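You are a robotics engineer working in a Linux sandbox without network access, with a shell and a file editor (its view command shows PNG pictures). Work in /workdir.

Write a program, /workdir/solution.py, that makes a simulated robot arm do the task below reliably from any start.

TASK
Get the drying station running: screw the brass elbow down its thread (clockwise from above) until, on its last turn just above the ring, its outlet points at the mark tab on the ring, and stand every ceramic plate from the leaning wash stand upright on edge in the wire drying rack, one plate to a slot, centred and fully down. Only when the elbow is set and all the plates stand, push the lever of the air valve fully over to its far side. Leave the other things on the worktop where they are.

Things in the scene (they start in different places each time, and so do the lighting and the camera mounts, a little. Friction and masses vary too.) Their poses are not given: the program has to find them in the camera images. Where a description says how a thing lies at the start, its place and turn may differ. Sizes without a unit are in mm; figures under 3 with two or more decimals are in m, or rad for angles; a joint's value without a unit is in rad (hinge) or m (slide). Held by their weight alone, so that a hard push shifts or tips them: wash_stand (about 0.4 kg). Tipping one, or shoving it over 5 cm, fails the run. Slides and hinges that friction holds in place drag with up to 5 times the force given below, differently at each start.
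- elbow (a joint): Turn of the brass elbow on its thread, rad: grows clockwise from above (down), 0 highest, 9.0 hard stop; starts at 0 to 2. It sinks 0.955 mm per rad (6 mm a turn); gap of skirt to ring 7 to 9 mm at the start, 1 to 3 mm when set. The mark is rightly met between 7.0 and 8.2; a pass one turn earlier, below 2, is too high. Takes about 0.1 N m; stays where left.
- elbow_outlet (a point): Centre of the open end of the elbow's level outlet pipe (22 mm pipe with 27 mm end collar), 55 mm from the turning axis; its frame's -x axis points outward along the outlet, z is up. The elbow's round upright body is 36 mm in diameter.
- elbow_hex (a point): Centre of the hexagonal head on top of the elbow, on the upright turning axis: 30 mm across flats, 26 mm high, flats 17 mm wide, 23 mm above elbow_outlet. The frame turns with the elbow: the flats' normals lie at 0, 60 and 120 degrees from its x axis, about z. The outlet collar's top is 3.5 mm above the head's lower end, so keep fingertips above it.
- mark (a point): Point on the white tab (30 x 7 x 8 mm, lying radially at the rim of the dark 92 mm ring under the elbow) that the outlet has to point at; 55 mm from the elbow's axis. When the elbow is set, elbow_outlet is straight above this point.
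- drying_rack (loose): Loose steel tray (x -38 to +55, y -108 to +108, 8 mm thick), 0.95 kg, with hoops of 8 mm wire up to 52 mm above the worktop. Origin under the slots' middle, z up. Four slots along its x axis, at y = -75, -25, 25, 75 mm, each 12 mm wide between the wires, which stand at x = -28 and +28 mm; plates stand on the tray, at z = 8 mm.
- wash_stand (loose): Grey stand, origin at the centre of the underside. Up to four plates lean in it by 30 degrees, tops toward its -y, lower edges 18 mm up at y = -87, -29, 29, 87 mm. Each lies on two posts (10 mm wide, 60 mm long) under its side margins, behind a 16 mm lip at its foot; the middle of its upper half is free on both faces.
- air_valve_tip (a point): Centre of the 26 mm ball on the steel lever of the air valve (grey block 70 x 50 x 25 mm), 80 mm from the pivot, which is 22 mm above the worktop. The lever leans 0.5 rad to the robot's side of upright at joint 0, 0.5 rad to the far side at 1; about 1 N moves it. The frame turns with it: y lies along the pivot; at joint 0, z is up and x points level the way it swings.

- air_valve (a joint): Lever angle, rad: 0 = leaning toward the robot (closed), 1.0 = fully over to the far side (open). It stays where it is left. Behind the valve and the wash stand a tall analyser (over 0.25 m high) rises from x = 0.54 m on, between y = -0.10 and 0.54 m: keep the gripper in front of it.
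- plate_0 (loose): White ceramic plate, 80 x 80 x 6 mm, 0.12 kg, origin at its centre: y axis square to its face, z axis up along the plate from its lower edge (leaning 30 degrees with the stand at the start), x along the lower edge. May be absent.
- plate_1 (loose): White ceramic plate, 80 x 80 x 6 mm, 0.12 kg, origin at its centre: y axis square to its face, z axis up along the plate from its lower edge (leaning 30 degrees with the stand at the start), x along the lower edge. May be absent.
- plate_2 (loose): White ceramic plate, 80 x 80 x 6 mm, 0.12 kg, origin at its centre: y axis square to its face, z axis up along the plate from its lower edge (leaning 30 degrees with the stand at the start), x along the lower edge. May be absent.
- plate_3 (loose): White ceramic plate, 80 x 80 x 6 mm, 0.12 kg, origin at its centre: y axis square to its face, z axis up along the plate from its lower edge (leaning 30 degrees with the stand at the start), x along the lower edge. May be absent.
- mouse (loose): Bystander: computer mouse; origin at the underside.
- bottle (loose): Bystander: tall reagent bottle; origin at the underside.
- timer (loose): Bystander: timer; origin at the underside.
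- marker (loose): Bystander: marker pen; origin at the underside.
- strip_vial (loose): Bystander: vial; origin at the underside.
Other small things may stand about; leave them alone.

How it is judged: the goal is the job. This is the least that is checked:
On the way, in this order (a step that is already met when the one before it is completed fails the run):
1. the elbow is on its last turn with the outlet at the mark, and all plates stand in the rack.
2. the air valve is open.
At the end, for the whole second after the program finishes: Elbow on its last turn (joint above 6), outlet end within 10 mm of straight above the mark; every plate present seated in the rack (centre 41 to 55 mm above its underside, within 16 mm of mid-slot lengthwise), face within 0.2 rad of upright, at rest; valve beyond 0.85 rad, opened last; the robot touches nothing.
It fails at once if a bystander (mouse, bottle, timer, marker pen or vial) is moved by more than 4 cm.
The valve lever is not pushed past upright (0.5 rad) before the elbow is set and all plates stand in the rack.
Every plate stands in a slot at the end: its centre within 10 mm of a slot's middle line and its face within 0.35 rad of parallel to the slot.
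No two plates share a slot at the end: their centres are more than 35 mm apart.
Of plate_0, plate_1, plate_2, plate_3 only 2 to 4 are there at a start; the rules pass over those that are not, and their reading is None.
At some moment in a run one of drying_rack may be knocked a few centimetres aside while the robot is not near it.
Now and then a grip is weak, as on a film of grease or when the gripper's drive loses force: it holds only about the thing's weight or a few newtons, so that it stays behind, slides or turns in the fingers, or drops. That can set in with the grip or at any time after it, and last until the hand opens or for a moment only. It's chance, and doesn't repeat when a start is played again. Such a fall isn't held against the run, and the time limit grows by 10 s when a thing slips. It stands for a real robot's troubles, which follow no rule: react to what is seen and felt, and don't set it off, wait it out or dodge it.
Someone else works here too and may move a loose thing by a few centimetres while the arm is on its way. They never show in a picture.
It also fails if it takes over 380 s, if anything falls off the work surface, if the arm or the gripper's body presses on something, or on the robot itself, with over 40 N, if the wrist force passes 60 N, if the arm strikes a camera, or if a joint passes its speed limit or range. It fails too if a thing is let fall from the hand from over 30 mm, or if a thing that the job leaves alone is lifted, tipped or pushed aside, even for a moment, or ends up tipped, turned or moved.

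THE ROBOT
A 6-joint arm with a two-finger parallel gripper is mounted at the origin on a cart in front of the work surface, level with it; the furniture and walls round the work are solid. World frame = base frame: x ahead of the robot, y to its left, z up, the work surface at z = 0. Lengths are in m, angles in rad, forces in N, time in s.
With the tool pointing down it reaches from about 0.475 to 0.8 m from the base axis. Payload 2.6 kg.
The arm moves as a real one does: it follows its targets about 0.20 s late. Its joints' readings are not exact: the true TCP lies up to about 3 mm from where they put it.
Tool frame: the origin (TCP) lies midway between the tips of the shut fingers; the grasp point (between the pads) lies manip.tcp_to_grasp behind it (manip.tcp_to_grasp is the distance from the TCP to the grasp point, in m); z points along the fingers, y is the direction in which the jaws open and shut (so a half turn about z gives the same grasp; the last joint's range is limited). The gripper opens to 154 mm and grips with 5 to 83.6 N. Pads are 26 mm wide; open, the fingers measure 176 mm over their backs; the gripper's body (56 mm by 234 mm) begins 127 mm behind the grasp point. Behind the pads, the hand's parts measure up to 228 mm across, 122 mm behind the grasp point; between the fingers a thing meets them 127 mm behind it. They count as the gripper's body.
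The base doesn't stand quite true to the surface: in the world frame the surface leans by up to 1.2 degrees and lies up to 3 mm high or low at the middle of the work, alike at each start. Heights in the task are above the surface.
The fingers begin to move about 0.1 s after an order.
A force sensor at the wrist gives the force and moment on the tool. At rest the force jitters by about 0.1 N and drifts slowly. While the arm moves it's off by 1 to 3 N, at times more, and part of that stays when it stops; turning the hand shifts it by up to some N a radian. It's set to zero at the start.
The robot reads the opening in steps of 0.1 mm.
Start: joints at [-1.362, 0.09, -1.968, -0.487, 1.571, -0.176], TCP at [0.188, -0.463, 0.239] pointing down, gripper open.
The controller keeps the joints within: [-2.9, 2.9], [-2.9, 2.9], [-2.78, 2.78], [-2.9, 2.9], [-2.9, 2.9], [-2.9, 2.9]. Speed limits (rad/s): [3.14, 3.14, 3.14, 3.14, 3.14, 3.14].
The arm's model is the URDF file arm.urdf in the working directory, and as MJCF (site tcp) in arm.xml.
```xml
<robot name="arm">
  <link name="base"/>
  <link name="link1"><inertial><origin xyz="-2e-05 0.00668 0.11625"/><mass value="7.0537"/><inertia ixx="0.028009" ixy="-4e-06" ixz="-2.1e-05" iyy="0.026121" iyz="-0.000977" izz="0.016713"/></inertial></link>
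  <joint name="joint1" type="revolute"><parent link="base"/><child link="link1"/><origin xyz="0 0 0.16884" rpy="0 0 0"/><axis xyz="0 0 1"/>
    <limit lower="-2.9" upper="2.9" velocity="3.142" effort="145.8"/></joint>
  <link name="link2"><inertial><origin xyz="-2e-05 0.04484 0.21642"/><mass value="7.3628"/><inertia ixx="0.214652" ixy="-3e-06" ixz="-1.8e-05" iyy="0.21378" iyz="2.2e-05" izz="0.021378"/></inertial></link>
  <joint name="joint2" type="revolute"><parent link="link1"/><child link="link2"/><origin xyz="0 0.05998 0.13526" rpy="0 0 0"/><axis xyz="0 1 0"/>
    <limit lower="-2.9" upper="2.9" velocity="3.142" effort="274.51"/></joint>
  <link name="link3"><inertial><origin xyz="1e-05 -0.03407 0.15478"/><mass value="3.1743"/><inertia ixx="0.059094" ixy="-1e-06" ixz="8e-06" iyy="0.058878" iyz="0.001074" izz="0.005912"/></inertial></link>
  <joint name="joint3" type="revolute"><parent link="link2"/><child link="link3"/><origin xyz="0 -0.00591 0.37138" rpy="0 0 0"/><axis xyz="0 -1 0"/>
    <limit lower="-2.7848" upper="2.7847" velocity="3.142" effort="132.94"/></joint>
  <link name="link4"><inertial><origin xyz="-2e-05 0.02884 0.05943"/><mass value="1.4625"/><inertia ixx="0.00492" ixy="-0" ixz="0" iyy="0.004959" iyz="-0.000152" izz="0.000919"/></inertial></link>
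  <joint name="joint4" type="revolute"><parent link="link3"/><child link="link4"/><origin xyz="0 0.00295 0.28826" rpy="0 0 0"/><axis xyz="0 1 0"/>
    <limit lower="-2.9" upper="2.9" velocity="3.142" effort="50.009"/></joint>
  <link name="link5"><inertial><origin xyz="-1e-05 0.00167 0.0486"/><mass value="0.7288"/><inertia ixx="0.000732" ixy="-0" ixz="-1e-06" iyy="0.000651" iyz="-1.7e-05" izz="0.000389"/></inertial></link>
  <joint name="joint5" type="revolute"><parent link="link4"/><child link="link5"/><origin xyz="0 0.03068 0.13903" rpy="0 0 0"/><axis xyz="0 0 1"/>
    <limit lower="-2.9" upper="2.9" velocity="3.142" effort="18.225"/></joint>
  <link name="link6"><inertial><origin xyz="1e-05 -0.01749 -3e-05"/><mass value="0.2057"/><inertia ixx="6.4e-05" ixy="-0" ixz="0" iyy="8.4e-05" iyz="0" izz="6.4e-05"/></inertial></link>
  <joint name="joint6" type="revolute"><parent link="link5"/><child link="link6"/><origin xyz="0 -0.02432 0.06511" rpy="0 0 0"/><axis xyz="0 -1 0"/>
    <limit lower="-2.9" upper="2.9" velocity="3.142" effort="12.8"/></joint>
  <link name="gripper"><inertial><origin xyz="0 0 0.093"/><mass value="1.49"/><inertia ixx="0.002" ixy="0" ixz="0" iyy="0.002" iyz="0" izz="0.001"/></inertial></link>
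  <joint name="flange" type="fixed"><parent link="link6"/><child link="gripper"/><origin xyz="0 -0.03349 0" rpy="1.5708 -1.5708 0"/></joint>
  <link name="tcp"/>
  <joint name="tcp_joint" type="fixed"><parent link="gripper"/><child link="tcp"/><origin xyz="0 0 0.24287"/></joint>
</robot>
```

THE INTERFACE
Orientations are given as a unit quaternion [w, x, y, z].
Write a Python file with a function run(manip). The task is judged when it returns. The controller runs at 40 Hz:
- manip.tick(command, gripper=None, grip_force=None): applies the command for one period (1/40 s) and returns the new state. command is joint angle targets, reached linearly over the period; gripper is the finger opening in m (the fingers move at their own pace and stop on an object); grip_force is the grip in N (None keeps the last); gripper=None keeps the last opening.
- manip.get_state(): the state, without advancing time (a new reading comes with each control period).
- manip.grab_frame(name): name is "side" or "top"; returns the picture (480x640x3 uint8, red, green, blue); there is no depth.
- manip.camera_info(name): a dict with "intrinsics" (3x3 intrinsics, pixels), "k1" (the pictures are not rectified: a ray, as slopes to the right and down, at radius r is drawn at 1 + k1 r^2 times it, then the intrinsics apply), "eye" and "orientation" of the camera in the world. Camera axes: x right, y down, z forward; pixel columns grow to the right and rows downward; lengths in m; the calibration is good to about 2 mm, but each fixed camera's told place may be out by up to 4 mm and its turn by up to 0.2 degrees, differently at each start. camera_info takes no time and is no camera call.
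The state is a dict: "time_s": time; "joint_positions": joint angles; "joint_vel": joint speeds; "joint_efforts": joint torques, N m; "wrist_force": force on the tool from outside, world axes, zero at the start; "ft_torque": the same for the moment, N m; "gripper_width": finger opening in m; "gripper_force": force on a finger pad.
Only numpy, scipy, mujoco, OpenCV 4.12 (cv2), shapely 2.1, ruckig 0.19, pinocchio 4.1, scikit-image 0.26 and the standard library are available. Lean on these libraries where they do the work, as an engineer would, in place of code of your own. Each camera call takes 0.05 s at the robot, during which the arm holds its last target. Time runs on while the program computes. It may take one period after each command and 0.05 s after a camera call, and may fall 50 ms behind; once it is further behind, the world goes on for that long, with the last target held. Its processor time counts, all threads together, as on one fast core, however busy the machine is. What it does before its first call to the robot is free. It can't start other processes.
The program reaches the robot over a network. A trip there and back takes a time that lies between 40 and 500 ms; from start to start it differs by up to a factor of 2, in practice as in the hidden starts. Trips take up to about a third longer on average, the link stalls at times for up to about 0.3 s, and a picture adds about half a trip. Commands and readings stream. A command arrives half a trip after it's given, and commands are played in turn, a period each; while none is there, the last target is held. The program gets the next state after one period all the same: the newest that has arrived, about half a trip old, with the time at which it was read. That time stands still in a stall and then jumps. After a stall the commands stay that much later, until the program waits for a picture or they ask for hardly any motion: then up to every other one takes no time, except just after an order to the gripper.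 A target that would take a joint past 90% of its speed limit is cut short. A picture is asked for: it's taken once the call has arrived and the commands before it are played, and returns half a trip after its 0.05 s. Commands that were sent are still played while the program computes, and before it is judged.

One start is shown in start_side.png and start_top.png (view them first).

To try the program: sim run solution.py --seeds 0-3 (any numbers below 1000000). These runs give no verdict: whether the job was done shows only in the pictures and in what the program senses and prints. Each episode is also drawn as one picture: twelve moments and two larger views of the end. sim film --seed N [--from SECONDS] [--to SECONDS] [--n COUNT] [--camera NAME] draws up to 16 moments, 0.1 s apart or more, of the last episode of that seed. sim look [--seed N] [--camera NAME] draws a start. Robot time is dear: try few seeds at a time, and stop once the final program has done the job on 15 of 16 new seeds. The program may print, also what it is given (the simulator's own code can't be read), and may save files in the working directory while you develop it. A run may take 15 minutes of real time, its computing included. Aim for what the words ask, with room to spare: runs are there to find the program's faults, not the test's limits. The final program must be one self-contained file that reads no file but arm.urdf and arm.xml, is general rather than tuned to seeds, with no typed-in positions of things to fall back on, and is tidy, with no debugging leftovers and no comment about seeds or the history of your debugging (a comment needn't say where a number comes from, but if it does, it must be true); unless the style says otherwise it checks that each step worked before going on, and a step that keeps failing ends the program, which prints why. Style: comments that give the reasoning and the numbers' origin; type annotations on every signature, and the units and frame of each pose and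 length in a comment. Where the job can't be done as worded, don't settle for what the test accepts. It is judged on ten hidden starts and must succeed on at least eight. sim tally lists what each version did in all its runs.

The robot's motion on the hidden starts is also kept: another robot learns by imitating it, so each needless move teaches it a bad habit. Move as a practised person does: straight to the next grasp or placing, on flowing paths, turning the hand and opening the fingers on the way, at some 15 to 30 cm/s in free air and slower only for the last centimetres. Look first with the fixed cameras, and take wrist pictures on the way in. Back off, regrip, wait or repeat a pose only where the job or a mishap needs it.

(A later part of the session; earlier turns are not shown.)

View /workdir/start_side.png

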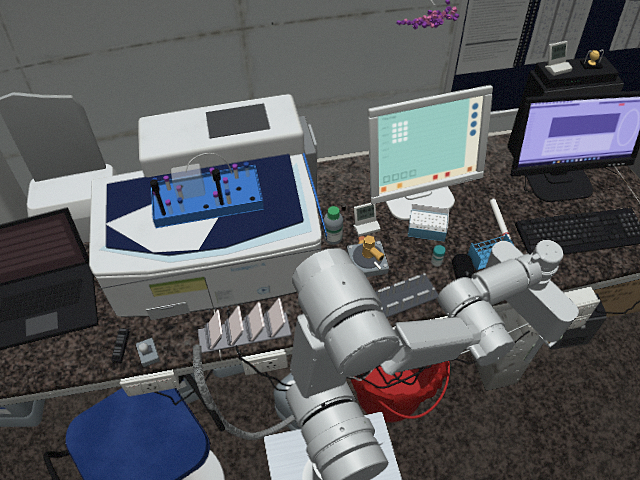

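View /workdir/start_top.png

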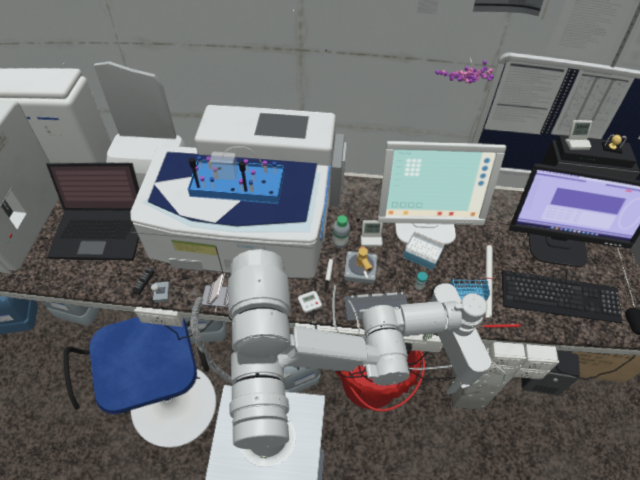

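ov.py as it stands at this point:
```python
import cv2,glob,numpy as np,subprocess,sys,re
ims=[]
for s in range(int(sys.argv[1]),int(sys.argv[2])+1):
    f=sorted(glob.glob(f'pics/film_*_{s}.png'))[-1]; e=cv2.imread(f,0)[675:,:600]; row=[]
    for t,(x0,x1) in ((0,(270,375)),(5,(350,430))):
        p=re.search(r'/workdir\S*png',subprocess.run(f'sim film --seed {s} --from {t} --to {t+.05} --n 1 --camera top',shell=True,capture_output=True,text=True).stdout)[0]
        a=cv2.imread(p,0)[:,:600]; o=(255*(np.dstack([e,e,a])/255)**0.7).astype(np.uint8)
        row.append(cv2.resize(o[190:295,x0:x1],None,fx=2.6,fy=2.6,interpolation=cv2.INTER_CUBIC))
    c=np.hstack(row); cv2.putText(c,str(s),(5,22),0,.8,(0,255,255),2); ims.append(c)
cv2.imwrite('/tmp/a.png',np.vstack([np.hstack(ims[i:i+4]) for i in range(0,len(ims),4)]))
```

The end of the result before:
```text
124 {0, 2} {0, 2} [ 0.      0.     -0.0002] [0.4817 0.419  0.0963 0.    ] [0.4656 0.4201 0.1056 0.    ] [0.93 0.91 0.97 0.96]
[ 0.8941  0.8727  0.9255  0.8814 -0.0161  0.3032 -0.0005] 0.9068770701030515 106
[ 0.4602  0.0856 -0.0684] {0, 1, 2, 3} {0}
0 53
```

```bash
cd /workdir && md5sum solution.py && sim run solution.py --seeds 902,1000-1003 | cut -c1-220 | grep -vE "printed:|drawn"
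```

```bash
cd /workdir && sim run solution.py --seeds 1004-1007 | cut -c1-220 | grep -vE "printed:|drawn"; sim tally | tail -1
```

```text
11a7333421354dbb0608b17bdfb9d3b9  solution.py
seed 902: ran (62.96 s, 1.34 s of it while the program computed)
  peaks (forces smoothed over 0.04 s; joint_speed as a share of its limit): {'wrist_N': 36.73, 'joint_speed': 0.75}; upsets: ['drying_rack was moved 22 mm at 2.7 s']
    Done: the outlet is +0.03 rad from the mark, the plates stand +5, -2, -3, -2 mm from mid-slot, and the valve is open.
seed 1000: ran (56.8 s, 1.4 s of it while the program computed)
  peaks (forces smoothed over 0.04 s; joint_speed as a share of its limit): {'wrist_N': 25.08, 'joint_speed': 0.72}; upsets: ['drying_rack was moved 30 mm at 2.1 s']
    Done: the outlet is +0.01 rad from the mark, the plates stand -0, -0, +0 mm from mid-slot, and the valve is open.
seed 1001: ran (54.23 s, 1.07 s of it while the program computed)
  peaks (forces smoothed over 0.04 s; joint_speed as a share of its limit): {'wrist_N': 30.47, 'joint_speed': 0.71}; upsets: ['drying_rack was moved 31 mm at 2.3 s', 'drying_rack knocked at 45.1 s']
    The rack has moved by 21 mm.
    Done: the outlet is +0.02 rad from the mark, the plates stand -1, -1, -2 mm from mid-slot, and the valve is open.
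seed 1002: ran (70.14 s, 1.79 s of it while the program computed)
  peaks (forces smoothed over 0.04 s; joint_speed as a share of its limit): {'wrist_N': 33.59, 'joint_speed': 0.7}; upsets: ['drying_rack knocked at 51.3 s']
    Mishap: the rack is not where it was.
    The rack has moved by 20 mm.
    Done: the outlet is +0.02 rad from the mark, the plates stand +6, +1, -1, -0 mm from mid-slot, and the valve is open.
seed 1003: ran (77.46 s, 1.61 s of it while the program computed)
  peaks (forces smoothed over 0.04 s; joint_speed as a share of its limit): {'wrist_N': 20.31, 'joint_speed': 0.74}; upsets: ['drying_rack was moved 34 mm at 2.2 s', 'drying_rack knocked at 35.8 s']
    The rack has moved by 24 mm.
    Done: the outlet is +0.02 rad from the mark, the plates stand +3, +4, +2, +3 mm from mid-slot, and the valve is open.
5 run
```

```text
seed 1004: ran (43.21 s, 0.95 s of it while the program computed)
  peaks (forces smoothed over 0.04 s; joint_speed as a share of its limit): {'wrist_N': 38.96, 'joint_speed': 0.75}; upsets: ['drying_rack was moved 32 mm at 2.1 s']
    Done: the outlet is +0.02 rad from the mark, the plates stand +2, +1 mm from mid-slot, and the valve is open.
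seed 1005: ran (64.56 s, 1.36 s of it while the program computed)
  peaks (forces smoothed over 0.04 s; joint_speed as a share of its limit): {'wrist_N': 33.4, 'joint_speed': 0.71}
    Done: the outlet is +0.01 rad from the mark, the plates stand +5, -1, -2, -1 mm from mid-slot, and the valve is open.
seed 1006: ran (79.43 s, 2.1 s of it while the program computed)
  peaks (forces smoothed over 0.04 s; joint_speed as a share of its limit): {'wrist_N': 27.55, 'joint_speed': 0.73}; upsets: ['drying_rack was moved 27 mm at 2.4 s', 'drying_rack knocked at 26.8 s']
    Mishap: the plate slipped out of the fingers.
    Found a stray plate at [0.459 0.076 0.054], 1.09 rad from flat.
    Mishap: the rack is not where it was.
    The rack has moved by 50 mm.
    Done: the outlet is +0.03 rad from the mark, the plates stand +4, +3, +3, +4 mm from mid-slot, and the valve is open.
seed 1007: ran (48.28 s, 1.15 s of it while the program computed)
  peaks (forces smoothed over 0.04 s; joint_speed as a share of its limit): {'wrist_N': 30.3, 'joint_speed': 0.7}; upsets: ['drying_rack was moved 19 mm at 2.2 s', 'drying_rack knocked at 27.5 s']
    The rack has moved by 41 mm.
    Done: the outlet is +0.03 rad from the mark, the plates stand +6, +4 mm from mid-slot, and the valve is open.
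4 run
version 39, solution.py as it stands: 9 runs, on seeds 902,1000-1007; peak wrist force 39 N, highest fall 0 mm, largest shift of a thing to be left alone 4 mm
```

```bash
cd /workdir && sim run solution.py --seeds 1008-1011 | cut -c1-220 | grep -vE "printed:|drawn"
```

```bash
cd /workdir && sim run solution.py --seeds 1012-1015 | cut -c1-220 | grep -vE "printed:|drawn"; sim tally | tail -1; python - <<'E'
import cv2,glob,numpy as np
ims=[]
for s in range(1000,1016):
    f=sorted(glob.glob(f'/workdir/pics/film_*_{s}.png'))[-1]; im=cv2.imread(f); c=im[675+200:675+300,170:440]
    c=cv2.resize(c,None,fx=2.3,fy=2.3,interpolation=cv2.INTER_CUBIC); cv2.putText(c,str(s),(5,22),0,.8,(0,255,255),2); ims.append(c)
while len(ims)%3: ims.append(0*ims[0])
cv2.imwrite('/tmp/a.png',np.vstack([np.hstack(ims[i:i+3]) for i in range(0,len(ims),3)]))
E
```

View /tmp/a.png

```text
seed 1008: ran (68.75 s, 1.29 s of it while the program computed)
  peaks (forces smoothed over 0.04 s; joint_speed as a share of its limit): {'wrist_N': 26.6, 'joint_speed': 0.75}; upsets: ['drying_rack was moved 19 mm at 2.1 s', 'drying_rack knocked at 27.1 s']
    The rack has moved by 38 mm.
    Done: the outlet is +0.02 rad from the mark, the plates stand +4, +4, +4, +5 mm from mid-slot, and the valve is open.
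seed 1009: ran (68.13 s, 1.43 s of it while the program computed)
  peaks (forces smoothed over 0.04 s; joint_speed as a share of its limit): {'wrist_N': 25.62, 'joint_speed': 0.72}; upsets: ['drying_rack was moved 32 mm at 2.7 s', 'drying_rack knocked at 59.2 s']
    The rack has moved by 26 mm.
    Done: the outlet is +0.02 rad from the mark, the plates stand -2, -6, -7, -8 mm from mid-slot, and the valve is open.
seed 1010: ran (72.49 s, 2.09 s of it while the program computed)
  peaks (forces smoothed over 0.04 s; joint_speed as a share of its limit): {'wrist_N': 20.84, 'joint_speed': 0.73}; upsets: ['drying_rack knocked at 39.5 s']
    Mishap: the rack is not where it was.
    The rack has moved by 30 mm.
    Done: the outlet is +0.02 rad from the mark, the plates stand +6, +6, -0, -1 mm from mid-slot, and the valve is open.
seed 1011: ran (50.02 s, 1.0 s of it while the program computed)
  peaks (forces smoothed over 0.04 s; joint_speed as a share of its limit): {'wrist_N': 26.75, 'joint_speed': 0.71}; upsets: ['drying_rack was moved 32 mm at 2.1 s']
    Done: the outlet is -0.00 rad from the mark, the plates stand +1, +2, +2 mm from mid-slot, and the valve is open.
4 run
```

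```text
seed 1012: ran (54.95 s, 1.26 s of it while the program computed)
  peaks (forces smoothed over 0.04 s; joint_speed as a share of its limit): {'wrist_N': 20.37, 'joint_speed': 0.7}; upsets: ['drying_rack knocked at 37.2 s']
    The rack has moved by 27 mm.
    Done: the outlet is +0.02 rad from the mark, the plates stand +6, -2, -2 mm from mid-slot, and the valve is open.
seed 1013: ran (72.95 s, 1.76 s of it while the program computed)
  peaks (forces smoothed over 0.04 s; joint_speed as a share of its limit): {'wrist_N': 26.04, 'joint_speed': 0.7}; upsets: ['drying_rack was moved 30 mm at 2.4 s', 'drying_rack knocked at 26.5 s']
    Mishap: the rack is not where it was.
    The rack has moved by 52 mm.
    Mishap: a plate stands +13 mm from the middle of its slot.
    Done: the outlet is -0.00 rad from the mark, the plates stand +6, +1, -0, +2 mm from mid-slot, and the valve is open.
seed 1014: ran (57.16 s, 1.11 s of it while the program computed)
  peaks (forces smoothed over 0.04 s; joint_speed as a share of its limit): {'wrist_N': 22.2, 'joint_speed': 0.7}; upsets: ['drying_rack knocked at 10.8 s']
    Done: the outlet is +0.02 rad from the mark, the plates stand +2, -1, +1 mm from mid-slot, and the valve is open.
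seed 1015: ran (69.18 s, 1.64 s of it while the program computed)
  peaks (forces smoothed over 0.04 s; joint_speed as a share of its limit): {'wrist_N': 21.19, 'joint_speed': 0.7}; upsets: ['drying_rack was moved 29 mm at 2.4 s', 'drying_rack knocked at 39.0 s']
    Mishap: the rack is not where it was.
    The rack has moved by 33 mm.
    Done: the outlet is +0.01 rad from the mark, the plates stand +1, +3, +1, -0 mm from mid-slot, and the valve is open.
4 run
version 39, solution.py as it stands: 17 runs, on seeds 902,1000-1015; peak wrist force 39 N, highest fall 0 mm, largest shift of a thing to be left alone 4 mm
```

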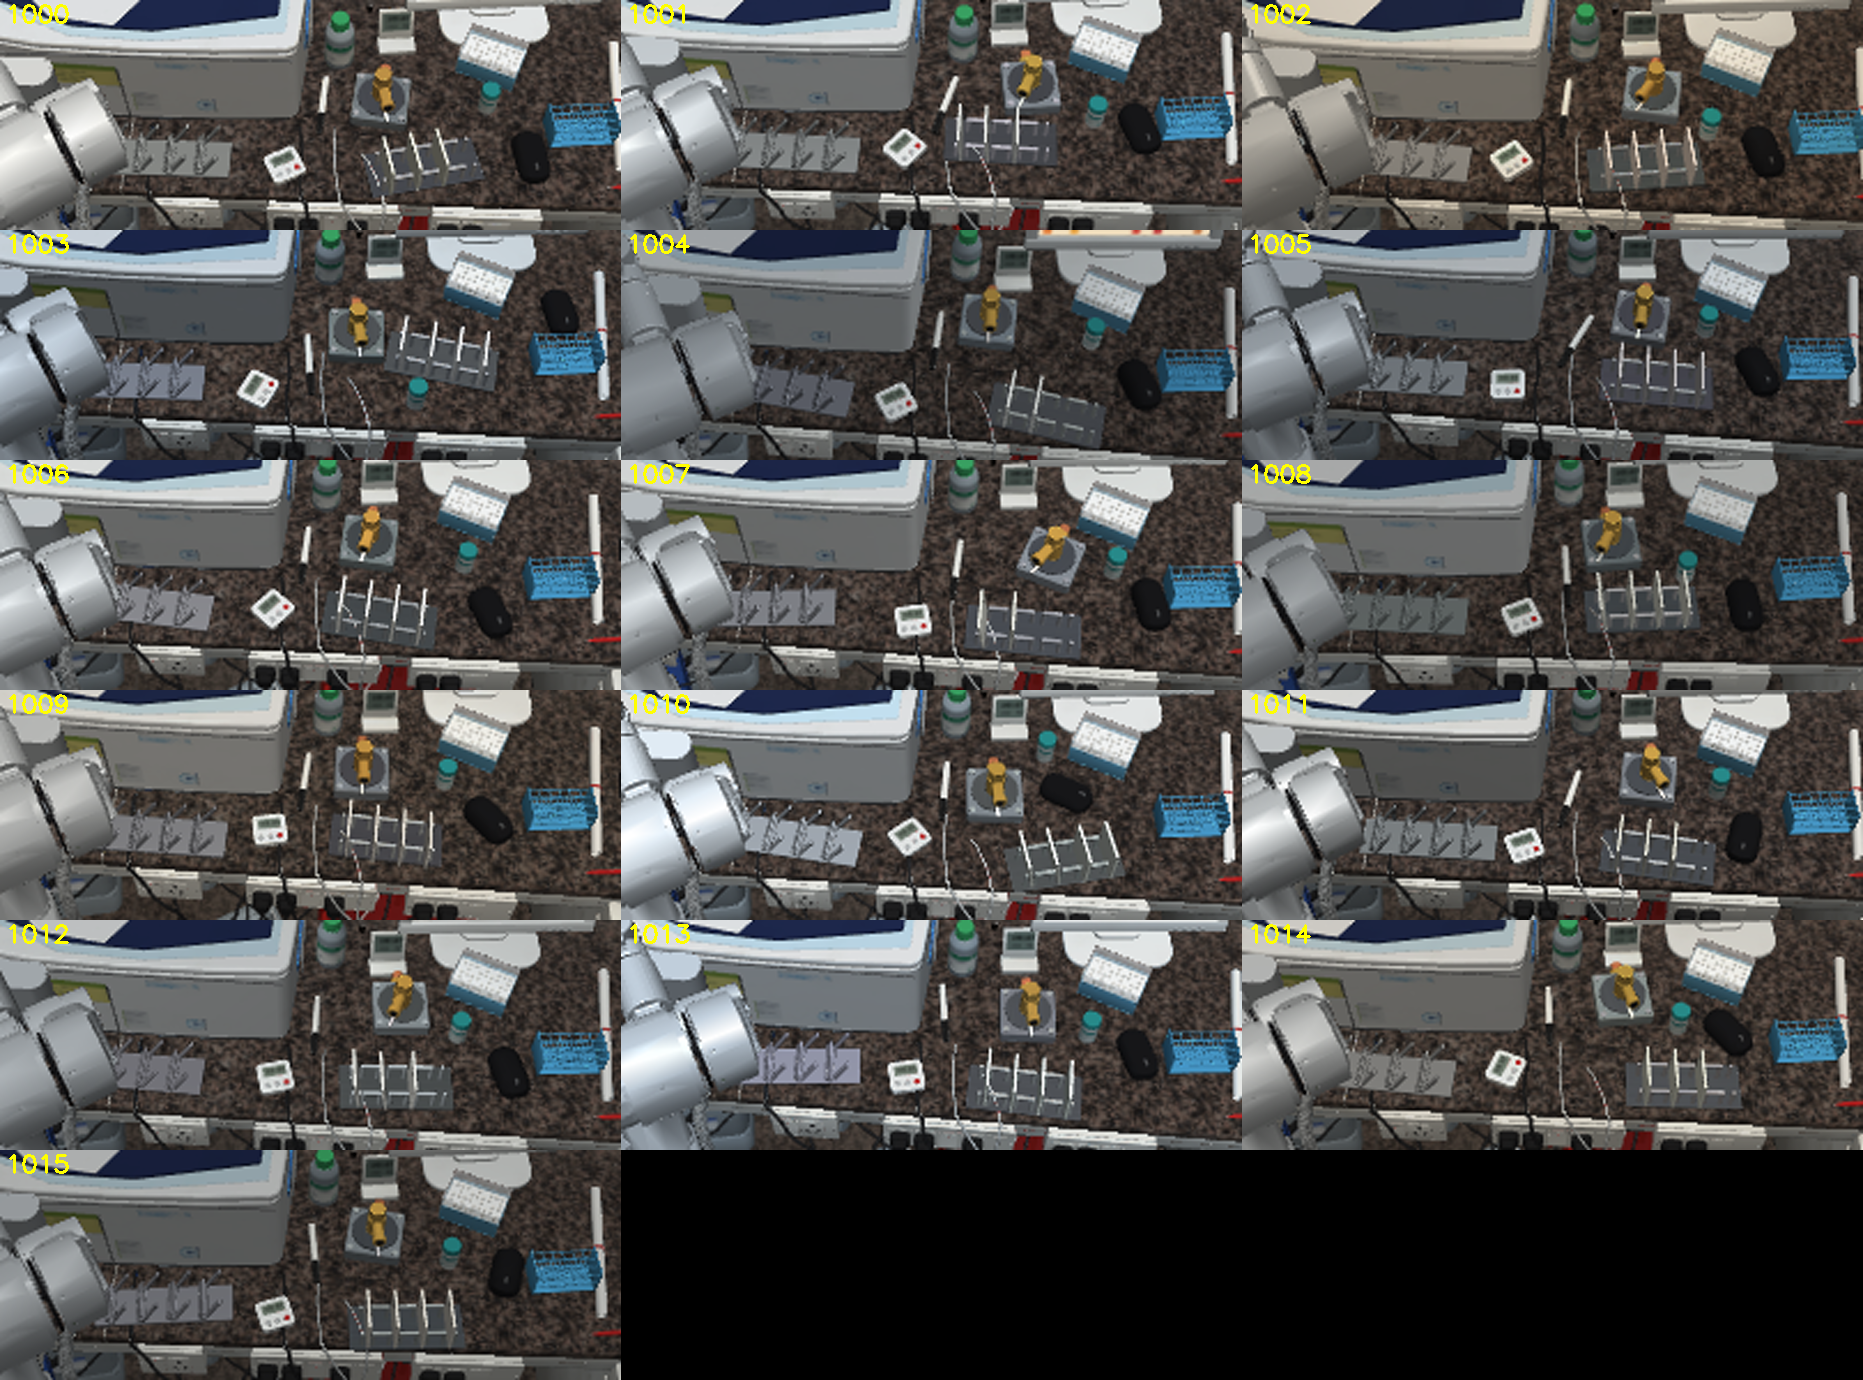

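```bash
cd /workdir && rm -f solution_v26.py rec_*.py; md5sum solution.py; wc -l solution.py; grep -nE "^(import|from) |open\(|from_xml|print\(" solution.py; grep -ciE "seed|debug|todo" solution.py; python - <<'E'
import ast
t=ast.parse(open('/workdir/solution.py').read())
print([n.name for n in ast.walk(t) if isinstance(n,ast.FunctionDef) and (n.returns is None or any(a.annotation is None and a.arg!='self' for a in n.args.args+n.args.kwonlyargs))])
E
```

```text
11a7333421354dbb0608b17bdfb9d3b9  solution.py
1836 solution.py
10:from __future__ import annotations
12:from collections import deque
13:from contextlib import suppress
14:from copy import deepcopy
15:from dataclasses import dataclass, replace
16:from itertools import combinations, product
17:from typing import Any, Callable, Iterable, Sequence
19:import cv2
20:import mujoco
21:import numpy as np
22:from scipy.spatial.transform import Rotation
23:from shapely import MultiPoint, Point, box as rectangle
829:        self.model = mujoco.MjModel.from_xml_path("arm.xml")
1328:        print(f"Done: the outlet is {self.elbow.to_go:+.2f} rad from the mark, the plates stand {offsets} mm "
1336:        print(f"Mishap: {what}.")
1442:            print(f"The rack has moved by {np.linalg.norm((pose - self.rack)[:2]) * 1000:.0f} mm.")
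1752:        print(f"Found a stray plate at {np.round(centre, 3)}, {np.arccos(abs(axes[2, 1])):.2f} rad from flat.")
1836:        print(f"Stopped: {failure}.")
0
[]
```

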